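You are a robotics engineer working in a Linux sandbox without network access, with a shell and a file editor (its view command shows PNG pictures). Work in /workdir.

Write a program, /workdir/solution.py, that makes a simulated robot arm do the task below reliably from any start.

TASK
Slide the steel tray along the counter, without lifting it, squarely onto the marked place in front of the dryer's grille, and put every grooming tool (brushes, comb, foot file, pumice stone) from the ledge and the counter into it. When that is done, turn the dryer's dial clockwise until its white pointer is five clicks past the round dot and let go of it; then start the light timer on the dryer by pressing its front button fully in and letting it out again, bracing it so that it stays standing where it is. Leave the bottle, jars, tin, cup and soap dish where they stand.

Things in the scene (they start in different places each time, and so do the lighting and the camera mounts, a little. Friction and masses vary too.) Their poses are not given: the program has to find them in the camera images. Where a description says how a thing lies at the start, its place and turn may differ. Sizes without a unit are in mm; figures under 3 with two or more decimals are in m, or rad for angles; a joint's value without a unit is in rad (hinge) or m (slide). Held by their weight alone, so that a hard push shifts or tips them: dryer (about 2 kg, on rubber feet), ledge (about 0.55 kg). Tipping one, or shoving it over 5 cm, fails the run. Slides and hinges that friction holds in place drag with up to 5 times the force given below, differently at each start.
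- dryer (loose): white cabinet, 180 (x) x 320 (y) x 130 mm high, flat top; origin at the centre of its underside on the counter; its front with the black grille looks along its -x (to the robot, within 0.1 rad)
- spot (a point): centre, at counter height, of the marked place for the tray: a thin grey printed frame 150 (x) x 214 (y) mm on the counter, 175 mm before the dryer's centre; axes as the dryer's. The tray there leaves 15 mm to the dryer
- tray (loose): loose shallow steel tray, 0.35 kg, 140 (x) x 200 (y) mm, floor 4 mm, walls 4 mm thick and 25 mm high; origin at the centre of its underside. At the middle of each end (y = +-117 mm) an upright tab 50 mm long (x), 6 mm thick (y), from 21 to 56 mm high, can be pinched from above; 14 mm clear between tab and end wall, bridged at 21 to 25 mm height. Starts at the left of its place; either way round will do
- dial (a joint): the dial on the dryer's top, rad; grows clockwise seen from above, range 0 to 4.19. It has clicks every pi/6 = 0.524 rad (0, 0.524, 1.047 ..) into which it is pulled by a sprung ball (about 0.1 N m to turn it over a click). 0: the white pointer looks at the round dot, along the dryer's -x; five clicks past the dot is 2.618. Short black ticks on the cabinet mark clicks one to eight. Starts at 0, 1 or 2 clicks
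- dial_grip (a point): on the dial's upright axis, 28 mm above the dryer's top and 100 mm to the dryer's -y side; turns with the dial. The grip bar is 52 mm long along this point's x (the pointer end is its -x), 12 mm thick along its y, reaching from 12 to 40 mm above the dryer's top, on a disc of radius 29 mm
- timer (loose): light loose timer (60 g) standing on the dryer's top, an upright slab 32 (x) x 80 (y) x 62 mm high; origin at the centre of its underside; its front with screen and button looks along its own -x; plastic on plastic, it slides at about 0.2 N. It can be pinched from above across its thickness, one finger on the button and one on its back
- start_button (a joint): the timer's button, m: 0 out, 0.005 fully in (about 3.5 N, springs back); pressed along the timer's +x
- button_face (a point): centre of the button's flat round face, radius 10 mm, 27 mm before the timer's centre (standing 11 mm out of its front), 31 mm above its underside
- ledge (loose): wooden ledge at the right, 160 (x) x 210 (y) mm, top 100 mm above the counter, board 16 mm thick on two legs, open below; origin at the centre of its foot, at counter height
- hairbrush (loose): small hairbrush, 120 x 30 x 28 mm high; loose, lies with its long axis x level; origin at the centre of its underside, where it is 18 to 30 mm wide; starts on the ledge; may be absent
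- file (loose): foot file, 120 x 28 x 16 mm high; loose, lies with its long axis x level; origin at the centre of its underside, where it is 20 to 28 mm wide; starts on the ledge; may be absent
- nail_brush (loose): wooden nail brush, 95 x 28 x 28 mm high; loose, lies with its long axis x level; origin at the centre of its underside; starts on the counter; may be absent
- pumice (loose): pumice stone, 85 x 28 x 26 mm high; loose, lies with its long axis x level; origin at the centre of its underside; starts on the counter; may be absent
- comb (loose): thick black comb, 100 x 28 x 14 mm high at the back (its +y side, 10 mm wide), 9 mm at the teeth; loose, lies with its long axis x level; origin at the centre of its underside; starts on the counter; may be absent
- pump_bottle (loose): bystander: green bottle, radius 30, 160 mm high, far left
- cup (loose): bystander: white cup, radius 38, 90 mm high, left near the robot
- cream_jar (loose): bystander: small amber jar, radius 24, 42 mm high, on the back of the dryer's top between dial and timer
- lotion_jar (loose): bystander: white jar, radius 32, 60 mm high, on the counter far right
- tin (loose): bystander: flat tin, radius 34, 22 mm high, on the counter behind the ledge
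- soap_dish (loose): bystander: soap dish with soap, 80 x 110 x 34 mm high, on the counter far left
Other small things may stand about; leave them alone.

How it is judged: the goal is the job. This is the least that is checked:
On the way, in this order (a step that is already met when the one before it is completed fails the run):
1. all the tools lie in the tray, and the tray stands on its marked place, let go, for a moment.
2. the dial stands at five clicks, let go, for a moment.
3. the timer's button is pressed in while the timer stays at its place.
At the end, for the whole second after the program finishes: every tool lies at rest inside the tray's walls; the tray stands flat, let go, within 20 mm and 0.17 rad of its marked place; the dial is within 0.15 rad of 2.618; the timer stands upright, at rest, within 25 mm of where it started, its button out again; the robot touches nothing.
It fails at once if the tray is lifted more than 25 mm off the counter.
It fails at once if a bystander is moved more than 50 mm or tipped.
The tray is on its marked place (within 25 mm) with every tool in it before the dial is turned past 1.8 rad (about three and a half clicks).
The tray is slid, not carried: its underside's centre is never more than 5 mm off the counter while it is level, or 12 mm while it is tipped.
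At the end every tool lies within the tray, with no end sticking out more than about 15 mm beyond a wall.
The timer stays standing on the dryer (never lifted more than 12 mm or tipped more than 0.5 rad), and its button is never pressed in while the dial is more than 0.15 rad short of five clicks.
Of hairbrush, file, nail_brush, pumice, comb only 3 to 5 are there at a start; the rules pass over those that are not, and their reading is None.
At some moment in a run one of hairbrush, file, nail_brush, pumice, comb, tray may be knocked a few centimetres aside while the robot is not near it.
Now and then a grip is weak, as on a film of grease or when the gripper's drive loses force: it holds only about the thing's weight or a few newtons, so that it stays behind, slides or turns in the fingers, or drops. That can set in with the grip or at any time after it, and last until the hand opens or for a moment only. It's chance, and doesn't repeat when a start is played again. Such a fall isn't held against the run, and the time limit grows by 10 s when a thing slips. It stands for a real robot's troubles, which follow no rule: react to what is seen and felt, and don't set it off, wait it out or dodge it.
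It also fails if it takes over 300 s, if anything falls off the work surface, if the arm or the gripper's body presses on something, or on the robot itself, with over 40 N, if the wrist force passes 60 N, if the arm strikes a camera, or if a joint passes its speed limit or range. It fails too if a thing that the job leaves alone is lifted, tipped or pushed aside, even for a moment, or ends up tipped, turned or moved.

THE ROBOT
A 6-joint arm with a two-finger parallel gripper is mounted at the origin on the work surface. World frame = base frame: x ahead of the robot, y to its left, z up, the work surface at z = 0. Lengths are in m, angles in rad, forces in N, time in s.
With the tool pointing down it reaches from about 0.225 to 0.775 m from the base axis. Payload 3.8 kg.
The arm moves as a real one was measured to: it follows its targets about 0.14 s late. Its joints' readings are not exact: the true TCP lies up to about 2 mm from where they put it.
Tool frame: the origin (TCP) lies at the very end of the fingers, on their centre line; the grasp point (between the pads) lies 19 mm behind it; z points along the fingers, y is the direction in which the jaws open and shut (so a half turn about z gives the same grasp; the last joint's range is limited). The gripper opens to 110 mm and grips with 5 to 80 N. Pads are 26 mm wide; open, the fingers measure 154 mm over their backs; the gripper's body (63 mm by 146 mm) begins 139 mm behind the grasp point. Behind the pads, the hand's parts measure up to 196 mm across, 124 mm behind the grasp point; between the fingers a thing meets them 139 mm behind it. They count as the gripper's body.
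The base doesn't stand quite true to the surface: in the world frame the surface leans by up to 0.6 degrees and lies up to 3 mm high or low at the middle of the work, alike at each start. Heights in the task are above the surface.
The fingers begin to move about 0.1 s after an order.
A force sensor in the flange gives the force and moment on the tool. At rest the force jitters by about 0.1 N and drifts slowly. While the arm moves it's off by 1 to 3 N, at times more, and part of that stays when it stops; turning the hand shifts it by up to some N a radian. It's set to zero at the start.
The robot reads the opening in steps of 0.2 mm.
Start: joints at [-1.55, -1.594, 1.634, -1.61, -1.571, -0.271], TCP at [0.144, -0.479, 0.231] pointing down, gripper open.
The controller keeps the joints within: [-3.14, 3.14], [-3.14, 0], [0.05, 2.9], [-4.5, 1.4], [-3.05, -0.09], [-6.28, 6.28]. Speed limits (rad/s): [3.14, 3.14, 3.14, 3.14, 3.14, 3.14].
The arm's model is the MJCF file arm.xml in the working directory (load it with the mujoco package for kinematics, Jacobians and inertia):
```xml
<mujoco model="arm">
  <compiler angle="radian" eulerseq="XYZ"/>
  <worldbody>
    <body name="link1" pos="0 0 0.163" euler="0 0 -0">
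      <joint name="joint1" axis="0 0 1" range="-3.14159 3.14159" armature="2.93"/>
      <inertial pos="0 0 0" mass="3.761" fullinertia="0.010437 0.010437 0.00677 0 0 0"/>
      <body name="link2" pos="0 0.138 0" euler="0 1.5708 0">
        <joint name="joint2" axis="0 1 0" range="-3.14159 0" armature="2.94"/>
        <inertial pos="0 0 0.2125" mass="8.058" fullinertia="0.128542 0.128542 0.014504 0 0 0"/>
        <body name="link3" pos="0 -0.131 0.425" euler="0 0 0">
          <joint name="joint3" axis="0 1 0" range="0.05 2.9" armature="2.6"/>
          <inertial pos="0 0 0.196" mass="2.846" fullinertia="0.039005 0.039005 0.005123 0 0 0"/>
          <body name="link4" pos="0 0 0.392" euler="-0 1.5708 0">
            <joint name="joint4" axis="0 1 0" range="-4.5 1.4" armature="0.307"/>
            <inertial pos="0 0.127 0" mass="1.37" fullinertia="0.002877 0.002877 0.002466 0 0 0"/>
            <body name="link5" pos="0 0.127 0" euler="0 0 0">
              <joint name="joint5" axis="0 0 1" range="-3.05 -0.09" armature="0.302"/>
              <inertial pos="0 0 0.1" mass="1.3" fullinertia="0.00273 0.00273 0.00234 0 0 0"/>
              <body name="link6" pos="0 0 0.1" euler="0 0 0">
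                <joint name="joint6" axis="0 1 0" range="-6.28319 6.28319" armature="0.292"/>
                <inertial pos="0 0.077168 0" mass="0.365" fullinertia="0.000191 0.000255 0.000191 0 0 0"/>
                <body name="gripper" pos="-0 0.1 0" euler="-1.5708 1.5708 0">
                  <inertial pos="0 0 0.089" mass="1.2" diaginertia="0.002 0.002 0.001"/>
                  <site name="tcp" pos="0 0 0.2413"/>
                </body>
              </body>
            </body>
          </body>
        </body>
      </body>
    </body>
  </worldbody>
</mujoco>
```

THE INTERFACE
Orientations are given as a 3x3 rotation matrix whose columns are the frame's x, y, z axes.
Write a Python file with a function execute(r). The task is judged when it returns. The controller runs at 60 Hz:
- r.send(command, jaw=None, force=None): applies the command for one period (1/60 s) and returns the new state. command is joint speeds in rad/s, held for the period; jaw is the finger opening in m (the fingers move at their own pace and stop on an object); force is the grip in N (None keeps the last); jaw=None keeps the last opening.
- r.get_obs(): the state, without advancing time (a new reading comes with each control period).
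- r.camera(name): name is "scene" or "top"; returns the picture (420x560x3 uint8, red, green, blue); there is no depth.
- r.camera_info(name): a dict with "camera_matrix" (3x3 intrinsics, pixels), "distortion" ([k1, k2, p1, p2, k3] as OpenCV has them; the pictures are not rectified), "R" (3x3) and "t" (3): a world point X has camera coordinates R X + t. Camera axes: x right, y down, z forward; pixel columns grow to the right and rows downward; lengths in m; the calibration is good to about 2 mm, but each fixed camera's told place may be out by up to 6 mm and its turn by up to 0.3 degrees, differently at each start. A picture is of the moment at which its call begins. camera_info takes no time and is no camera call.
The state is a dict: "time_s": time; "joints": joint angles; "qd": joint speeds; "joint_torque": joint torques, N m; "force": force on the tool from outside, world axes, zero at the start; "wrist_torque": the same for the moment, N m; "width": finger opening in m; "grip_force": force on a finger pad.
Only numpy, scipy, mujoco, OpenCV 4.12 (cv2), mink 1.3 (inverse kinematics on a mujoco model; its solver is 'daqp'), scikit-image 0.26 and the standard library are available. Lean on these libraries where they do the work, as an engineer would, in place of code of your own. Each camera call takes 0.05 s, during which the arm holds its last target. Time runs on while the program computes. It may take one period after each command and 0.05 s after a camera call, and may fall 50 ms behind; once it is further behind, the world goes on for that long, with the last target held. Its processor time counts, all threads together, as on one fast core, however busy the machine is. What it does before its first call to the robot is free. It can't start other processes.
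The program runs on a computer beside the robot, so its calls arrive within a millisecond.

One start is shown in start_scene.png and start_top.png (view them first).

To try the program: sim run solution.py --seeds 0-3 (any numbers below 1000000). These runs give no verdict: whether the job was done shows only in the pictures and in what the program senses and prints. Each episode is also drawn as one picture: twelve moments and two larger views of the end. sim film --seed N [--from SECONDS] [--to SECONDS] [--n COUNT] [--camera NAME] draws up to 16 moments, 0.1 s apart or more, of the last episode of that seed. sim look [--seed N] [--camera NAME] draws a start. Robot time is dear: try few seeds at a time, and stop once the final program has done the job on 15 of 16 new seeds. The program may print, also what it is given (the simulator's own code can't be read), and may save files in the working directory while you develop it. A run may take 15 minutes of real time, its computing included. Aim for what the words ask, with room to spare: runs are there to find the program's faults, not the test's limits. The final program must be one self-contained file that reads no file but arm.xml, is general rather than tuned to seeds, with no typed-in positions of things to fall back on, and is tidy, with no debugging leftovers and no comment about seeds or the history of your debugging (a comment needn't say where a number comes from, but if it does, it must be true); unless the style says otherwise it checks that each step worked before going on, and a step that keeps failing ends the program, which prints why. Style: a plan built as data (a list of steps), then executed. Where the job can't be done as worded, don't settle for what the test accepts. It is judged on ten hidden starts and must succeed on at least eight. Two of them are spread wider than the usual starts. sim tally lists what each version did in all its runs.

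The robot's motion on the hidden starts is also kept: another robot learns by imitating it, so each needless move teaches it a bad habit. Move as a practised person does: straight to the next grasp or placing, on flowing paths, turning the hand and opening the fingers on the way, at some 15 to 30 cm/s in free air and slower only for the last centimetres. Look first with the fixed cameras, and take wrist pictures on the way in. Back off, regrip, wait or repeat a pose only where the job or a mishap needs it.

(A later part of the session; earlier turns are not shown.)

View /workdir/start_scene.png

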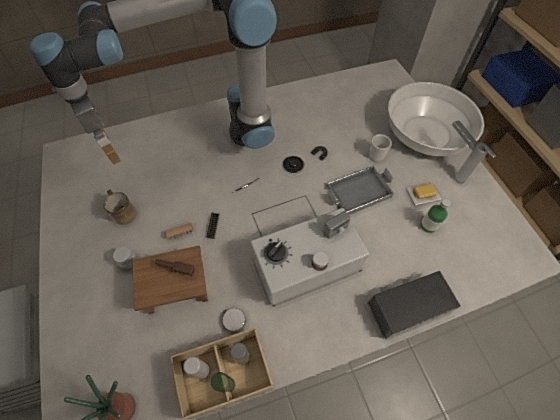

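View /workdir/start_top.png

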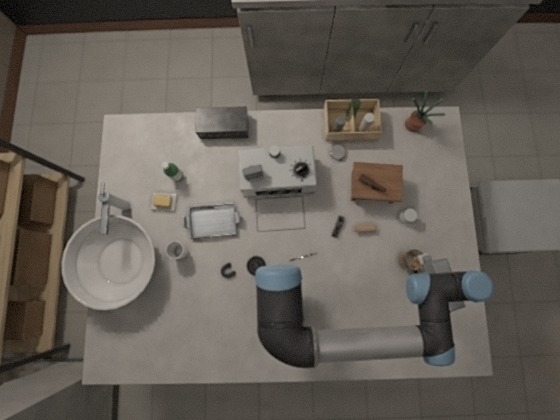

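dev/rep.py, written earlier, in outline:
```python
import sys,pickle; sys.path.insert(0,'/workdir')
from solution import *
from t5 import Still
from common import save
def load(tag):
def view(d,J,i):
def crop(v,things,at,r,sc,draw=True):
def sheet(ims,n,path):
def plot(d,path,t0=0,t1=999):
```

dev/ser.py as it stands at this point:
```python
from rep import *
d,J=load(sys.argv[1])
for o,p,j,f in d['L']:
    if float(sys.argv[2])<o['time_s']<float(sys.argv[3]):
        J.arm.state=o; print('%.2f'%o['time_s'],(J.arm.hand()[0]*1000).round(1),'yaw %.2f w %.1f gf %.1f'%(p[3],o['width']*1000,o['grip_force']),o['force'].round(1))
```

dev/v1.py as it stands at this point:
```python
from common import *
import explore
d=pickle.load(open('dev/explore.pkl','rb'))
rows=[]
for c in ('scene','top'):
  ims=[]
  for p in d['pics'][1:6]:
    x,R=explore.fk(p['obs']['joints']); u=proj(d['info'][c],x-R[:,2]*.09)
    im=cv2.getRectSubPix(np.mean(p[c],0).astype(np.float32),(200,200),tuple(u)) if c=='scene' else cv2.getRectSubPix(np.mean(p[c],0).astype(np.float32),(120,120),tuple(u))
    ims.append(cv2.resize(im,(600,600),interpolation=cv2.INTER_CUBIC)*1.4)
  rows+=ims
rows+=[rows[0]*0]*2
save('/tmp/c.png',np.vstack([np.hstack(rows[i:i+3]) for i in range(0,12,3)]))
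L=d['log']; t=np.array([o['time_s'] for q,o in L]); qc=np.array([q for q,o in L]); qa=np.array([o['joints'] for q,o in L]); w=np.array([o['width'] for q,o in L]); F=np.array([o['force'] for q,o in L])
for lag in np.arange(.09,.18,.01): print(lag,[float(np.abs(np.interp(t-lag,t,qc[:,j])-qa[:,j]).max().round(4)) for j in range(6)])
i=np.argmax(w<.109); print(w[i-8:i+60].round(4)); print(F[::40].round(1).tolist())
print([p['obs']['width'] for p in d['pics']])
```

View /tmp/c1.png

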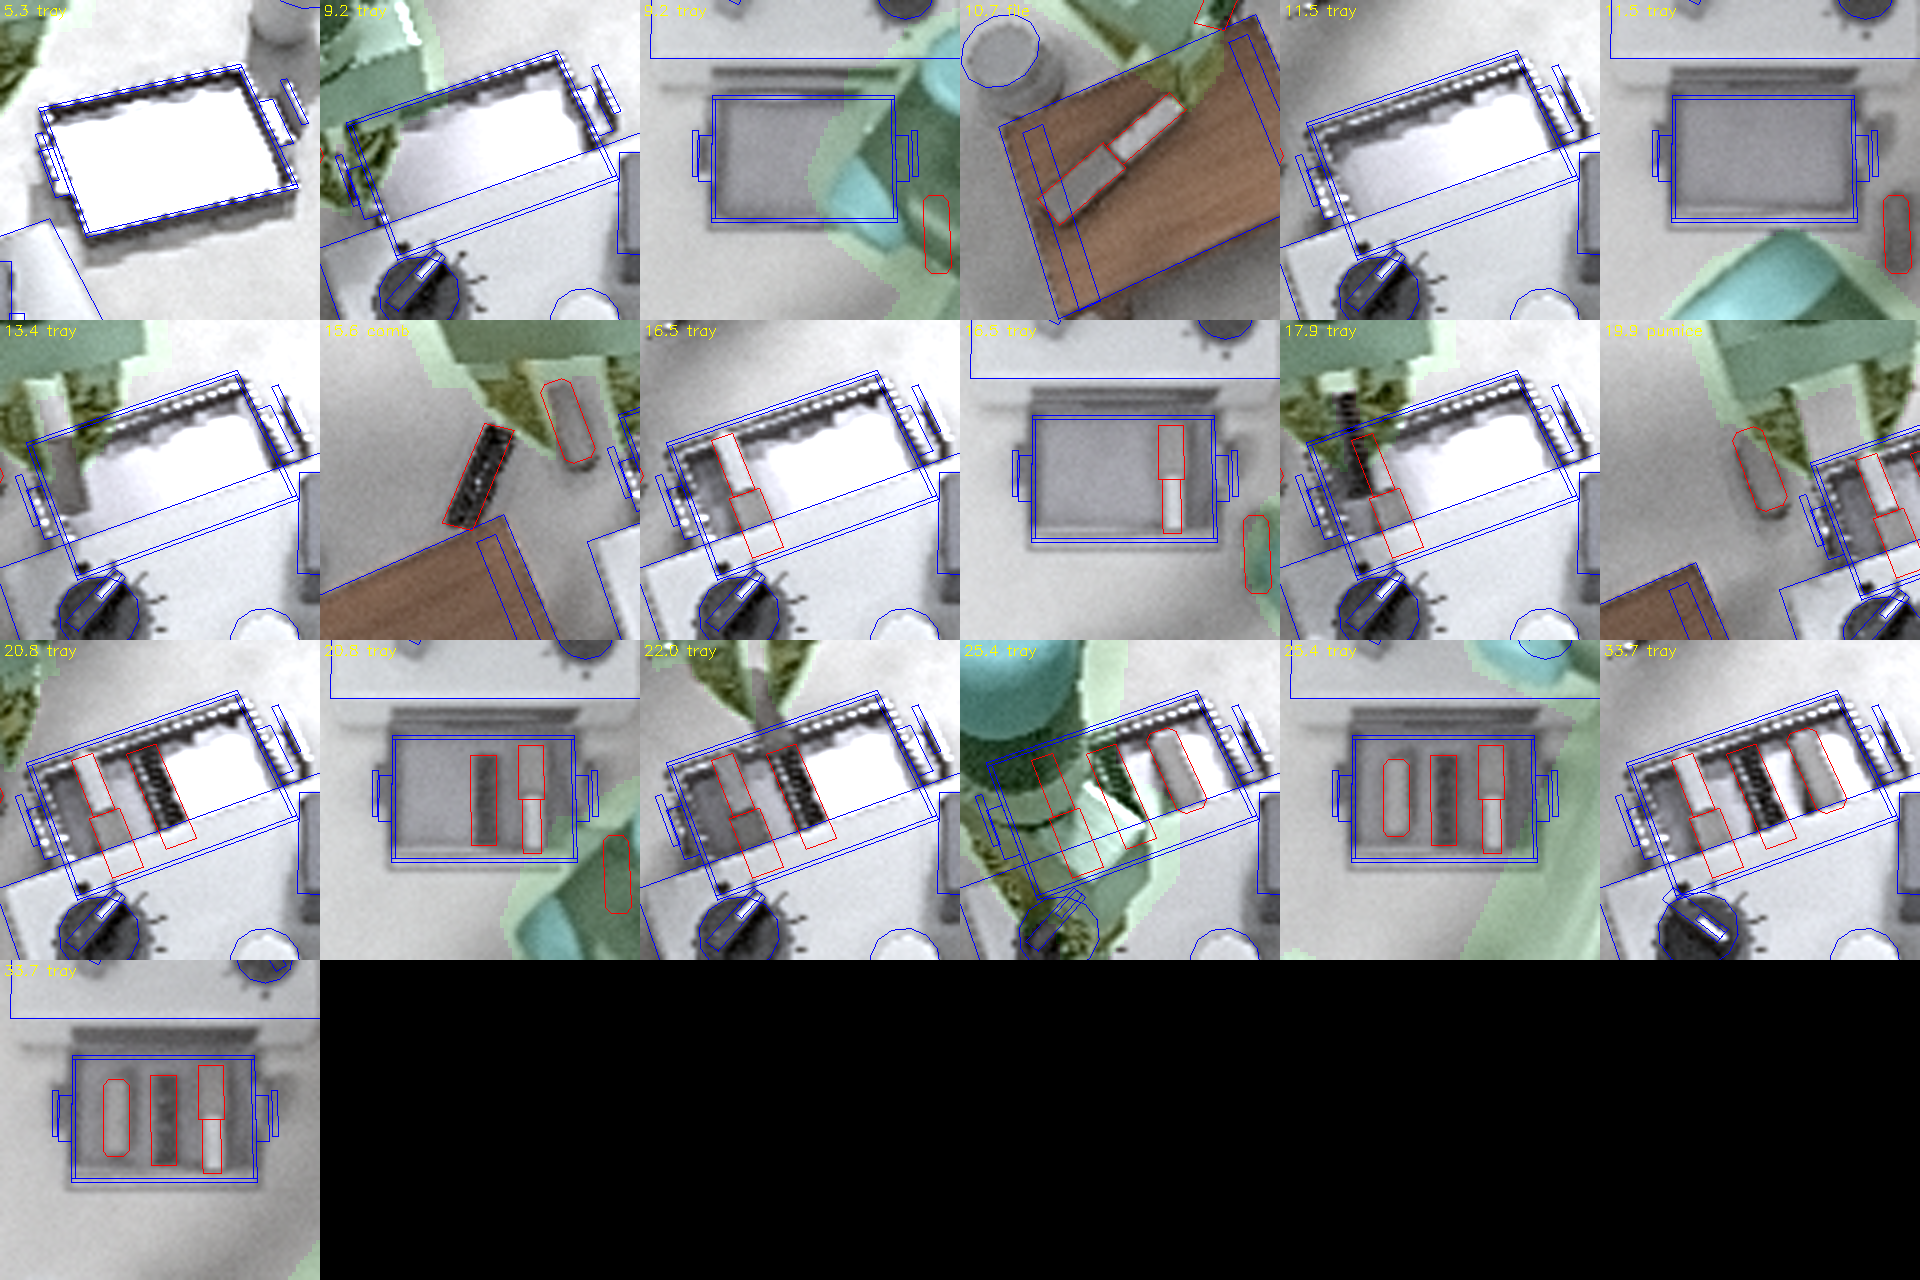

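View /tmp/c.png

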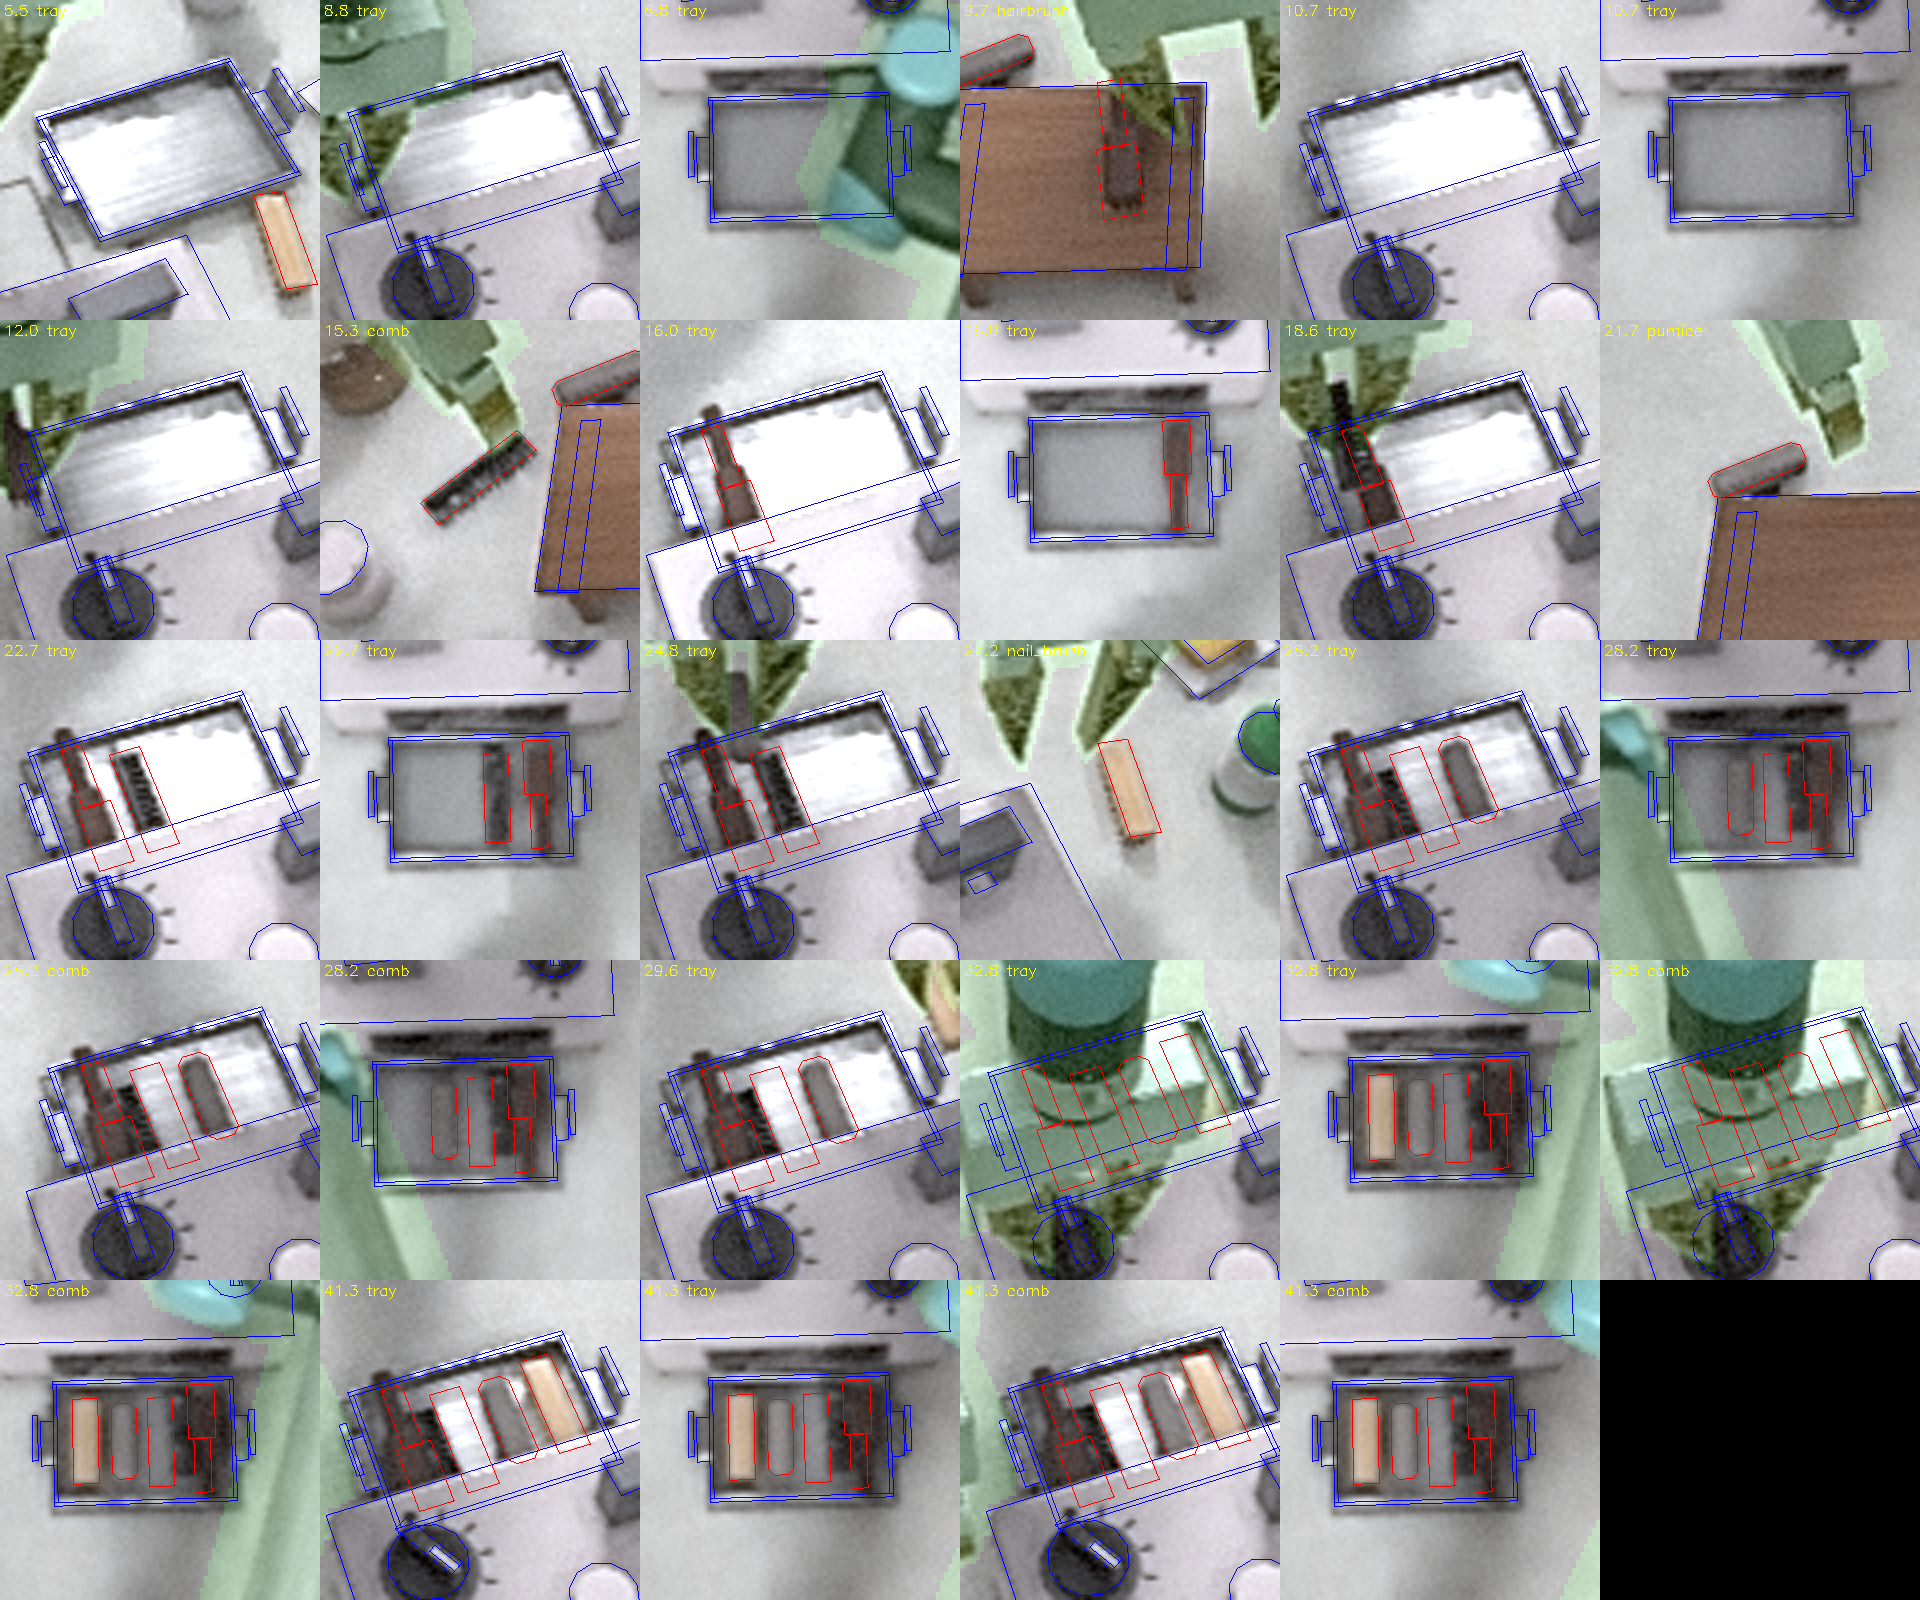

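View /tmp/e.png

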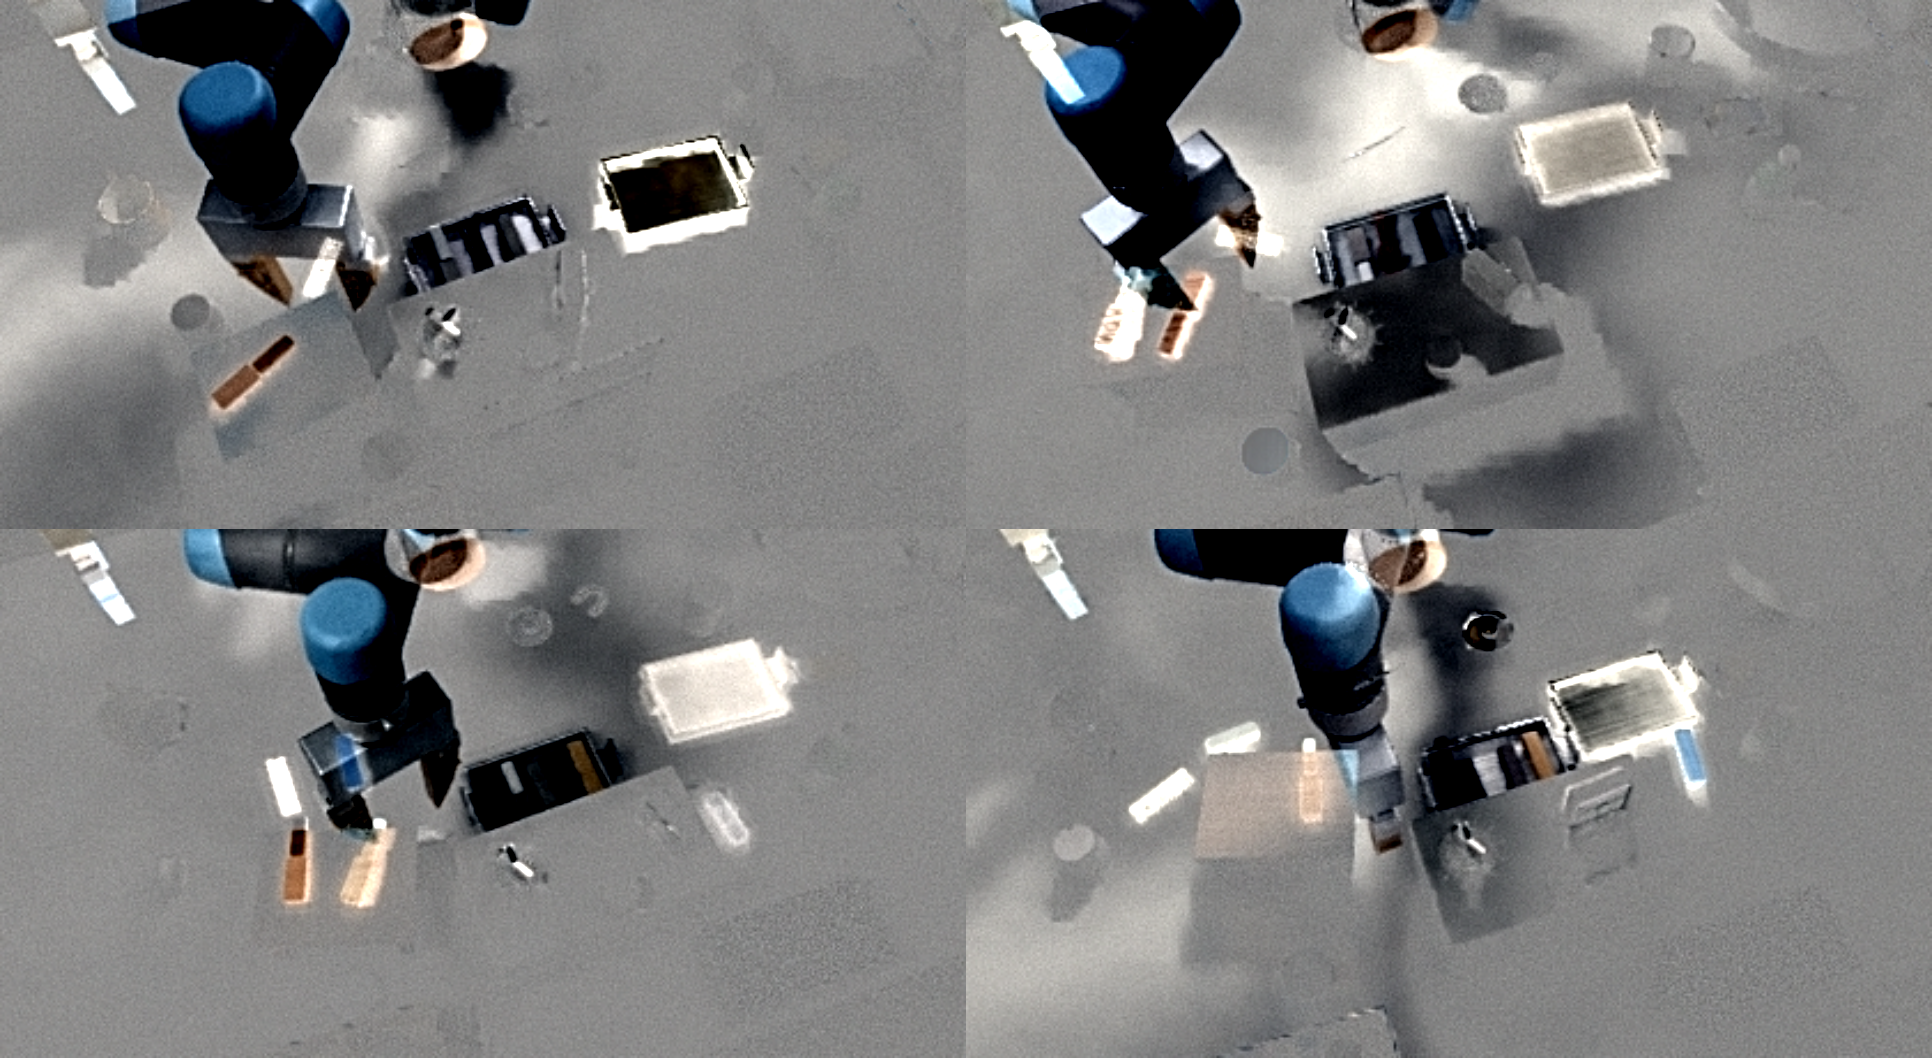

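```bash
cd /workdir && export OPENBLAS_NUM_THREADS=1 OMP_NUM_THREADS=1; cat > dev/lay.py <<'E'
from rep import *
ims=[]
for tag in sys.argv[1:]:
    d,J=load(tag); L=d['L']; S=J.scene
    z=np.array([l[1][2] for l in L]); w=np.array([l[0]['width'] for l in L]); g=np.array([l[0]['grip_force'] for l in L])
    for i in range(60,len(L)-1):
        if g[i]>15 and g[i+1]<15 and z[i]<.03 and S.spot.outside(L[i][1][:3])<0 and w[i]>.012:
            seg=L[i-75:i+1]; Z=[]
            for l in seg: J.arm.state=l[0]; Z.append(J.arm.hand()[0][2])
            Z=np.array(Z); F=np.array([l[0]['force'] for l in seg]); M=np.array([l[0]['wrist_torque'] for l in seg])
            k=np.argmax(Z-Z[-1]<.032); F=F-F[k-3:k+3].mean(0); M=M-M[k-3:k+3].mean(0)
            Mt=M-np.cross([0,0,-.2413],F)
            im=np.full((240,330,3),255,np.uint8); X=np.arange(76)*4.3
            def ln(y,c): cv2.polylines(im,[(np.c_[X,y]*16).astype(np.int32)],0,c,1,16,4)
            ln(X*0+80,(200,)*3); ln(X*0+170,(200,)*3); ln(80-F[:,2]*10,(0,0,255)); ln(80-F[:,0]*10,(255,0,0)); ln(170-M[:,1]*150,(0,150,0)); ln(170-Mt[:,1]*150,(200,0,200))
            for h in(.032,.021,.009): x=int(X[np.argmax(Z-Z[-1]<h)]); cv2.line(im,(x,0),(x,240),(180,180,180))
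            cv2.putText(im,'%s %.1f w%.0f z%.0f'%(tag,L[i][0]['time_s'],w[i]*1000,Z[-1]*1000),(3,12),0,.45,(0,0,0)); cv2.rectangle(im,(0,0),(329,239),(0,0,0)); ims.append(im)
sheet(ims,6,'/tmp/c.png')
E
python dev/lay.py 2541 8228 3229 6659 6010 4347 9569 5907; python dev/ser.py 2541 6.3 9.3 | awk 'NR%5==0'; python dev/t5.py 'data/r*.pkl'
```

View /tmp/c.png

View /tmp/tray.png

```text
6.38 [456.7 155.8  34.1] yaw 3.03 w 26.4 gf 0.0 [2.9 3.2 1.3]
6.46 [456.8 155.8  34. ] yaw 3.03 w 14.9 gf 0.0 [2.6 3.6 0.8]
6.54 [456.7 155.8  34. ] yaw 3.03 w 4.0 gf 30.1 [2.8 3.3 2. ]
6.62 [456.8 155.8  34. ] yaw 3.03 w 3.8 gf 40.0 [3.5 3.3 0.9]
6.71 [456.8 155.6  34. ] yaw 3.03 w 3.8 gf 40.0 [3.2 4.3 1. ]
6.79 [456.8 153.5  34. ] yaw 3.04 w 3.8 gf 40.0 [2.5 5.4 0.3]
6.88 [456.9 147.2  34. ] yaw 3.05 w 3.8 gf 40.0 [3.2 6.3 0.7]
6.96 [457.4 136.8  33.9] yaw 3.06 w 3.8 gf 40.0 [ 3.   4.9 -0.3]
7.04 [458.2 124.5  33.9] yaw 3.07 w 3.8 gf 40.0 [ 3.2  4.3 -1.2]
7.12 [459.1 111.6  33.9] yaw 3.08 w 3.8 gf 40.0 [ 3.2  4.4 -1.4]
7.21 [460.2  98.4  34. ] yaw 3.09 w 3.8 gf 40.0 [ 3.   4.5 -0.2]
7.29 [461.1  85.2  34. ] yaw 3.09 w 3.8 gf 40.0 [3.  3.7 0.6]
7.38 [462.1  72.   34. ] yaw 3.10 w 3.8 gf 40.0 [ 3.1  4.2 -0.2]
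7.46 [463.   58.8  34. ] yaw 3.11 w 3.8 gf 40.0 [ 2.6  5.3 -0.6]
7.54 [463.8  45.5  34. ] yaw 3.12 w 3.8 gf 40.0 [3.1 5.2 0.6]
7.62 [464.6  32.3  34. ] yaw 3.12 w 3.8 gf 40.0 [ 3.8  3.3 -0.3]
7.71 [465.4  19.   34. ] yaw 3.13 w 3.8 gf 40.0 [ 2.8  5.2 -0.3]
7.79 [466.1   5.7  34. ] yaw 3.13 w 3.8 gf 40.0 [3.2 4.4 0.2]
7.88 [466.7  -7.5  34. ] yaw 3.14 w 3.8 gf 40.0 [3.3 3.5 0.6]
7.96 [467.3 -20.8  34. ] yaw 3.14 w 3.8 gf 40.0 [3.5 5.3 0.4]
8.04 [467.9 -34.1  34. ] yaw 3.15 w 3.8 gf 40.0 [2.8 5.9 0.6]
8.12 [468.4 -47.4  34. ] yaw 3.15 w 3.8 gf 40.0 [ 2.6  4.6 -0.6]
8.21 [468.8 -60.7  34. ] yaw 3.15 w 3.8 gf 40.0 [ 3.1  4.8 -0.1]
8.29 [469.2 -74.1  34. ] yaw 3.16 w 3.8 gf 40.0 [ 3.6  4.4 -0.1]
8.38 [469.5 -87.4  33.9] yaw 3.16 w 3.8 gf 40.0 [ 3.3  3.6 -0.4]
8.46 [ 469.8 -100.7   33.9] yaw 3.16 w 3.8 gf 40.0 [ 3.7  4.  -1.5]
8.54 [ 470.  -114.    33.9] yaw 3.16 w 3.8 gf 40.0 [ 4.1  4.8 -0.8]
8.62 [ 470.2 -127.3   33.9] yaw 3.16 w 3.8 gf 40.0 [ 3.   4.1 -1.3]
8.71 [ 470.3 -140.6   33.9] yaw 3.16 w 3.8 gf 40.0 [ 3.9  5.3 -1.6]
8.79 [ 470.4 -153.1   33.9] yaw 3.16 w 3.8 gf 40.0 [ 3.1  3.1 -1.8]
8.88 [ 470.4 -162.3   34. ] yaw 3.16 w 3.8 gf 40.0 [ 2.5  2.9 -0.4]
8.96 [ 470.4 -167.    34. ] yaw 3.16 w 3.8 gf 40.0 [3.  4.5 1.3]
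9.04 [ 470.4 -168.7   34. ] yaw 3.16 w 3.8 gf 40.0 [3.  4.9 1.2]
9.12 [ 470.4 -169.2   34. ] yaw 3.16 w 8.7 gf 0.0 [2.7 4.3 0.5]
2541 2.8s clicks 2 timer   | file 0.60 s8 o56 t[0. 0.] room 7 | comb 0.70 | pumi 0.52 slide the tr
3229 3.7s clicks 0 timer   | file 0.50 s8 o56 t[0. 0.] room 7 | hair 0.61 s12 o58 t[0. 0.] room 7 | comb 0.70 | pumi 0.52 s0 o56 t[0. 0.] room 8 | nail 0.70 slide the tr
4347 2.9s clicks 1 timer   | file 0.57 s8 o56 t[0. 0.] room 7 | hair 0.51 s12 o58 t[0. 0.] room 7 | comb 0.70 s24 o56 t[0. 0.] room 12 | pumi 0.68 | nail 0.52 s12 o56 t[0. 0.] room 5 slide the tr
5740 3.5s clicks 0 timer   | file 0.59 s8 o56 t[0. 0.] room 7 | hair 0.58 s12 o58 t[0. 0.] room 7 | comb 0.76 | pumi 0.49 | nail 0.65 slide the tr
5907 3.2s clicks 1 timer   | hair 0.48 s12 o58 t[0. 0.] room 7 | pumi 0.68 s-32 o56 t[0. 0.] room 12 | nail 0.64 slide the tr
6010 5.5s clicks 1 timer   | hair 0.61 s12 o58 t[0. 0.] room 7 | comb 0.54 | pumi 0.69 s0 o56 t[0. 0.] room 5 | nail 0.64 slide the tr
6659 3.4s clicks 0 timer   | hair 0.37 s12 o58 t[0. 0.] room 7 | comb 0.69 | pumi 0.68 s0 o56 t[0. 0.] room 7 | nail 0.54 s11 o56 t[0.12 0.  ] room 5 slide the tr
8228 4.5s clicks 1 timer   | file 0.47 s8 o56 t[0. 0.] room 7 | hair 0.49 s12 o58 t[0. 0.] room 7 | comb 0.57 s0 o56 t[0. 0.] room 6 slide the tr
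9569 3.0s clicks 1 timer   | file 0.62 s8 o56 t[0. 0.] room 7 | hair 0.38 s12 o58 t[0. 0.] room 7 | comb 0.75 | pumi 0.64 | nail 0.67 slide the tr
```

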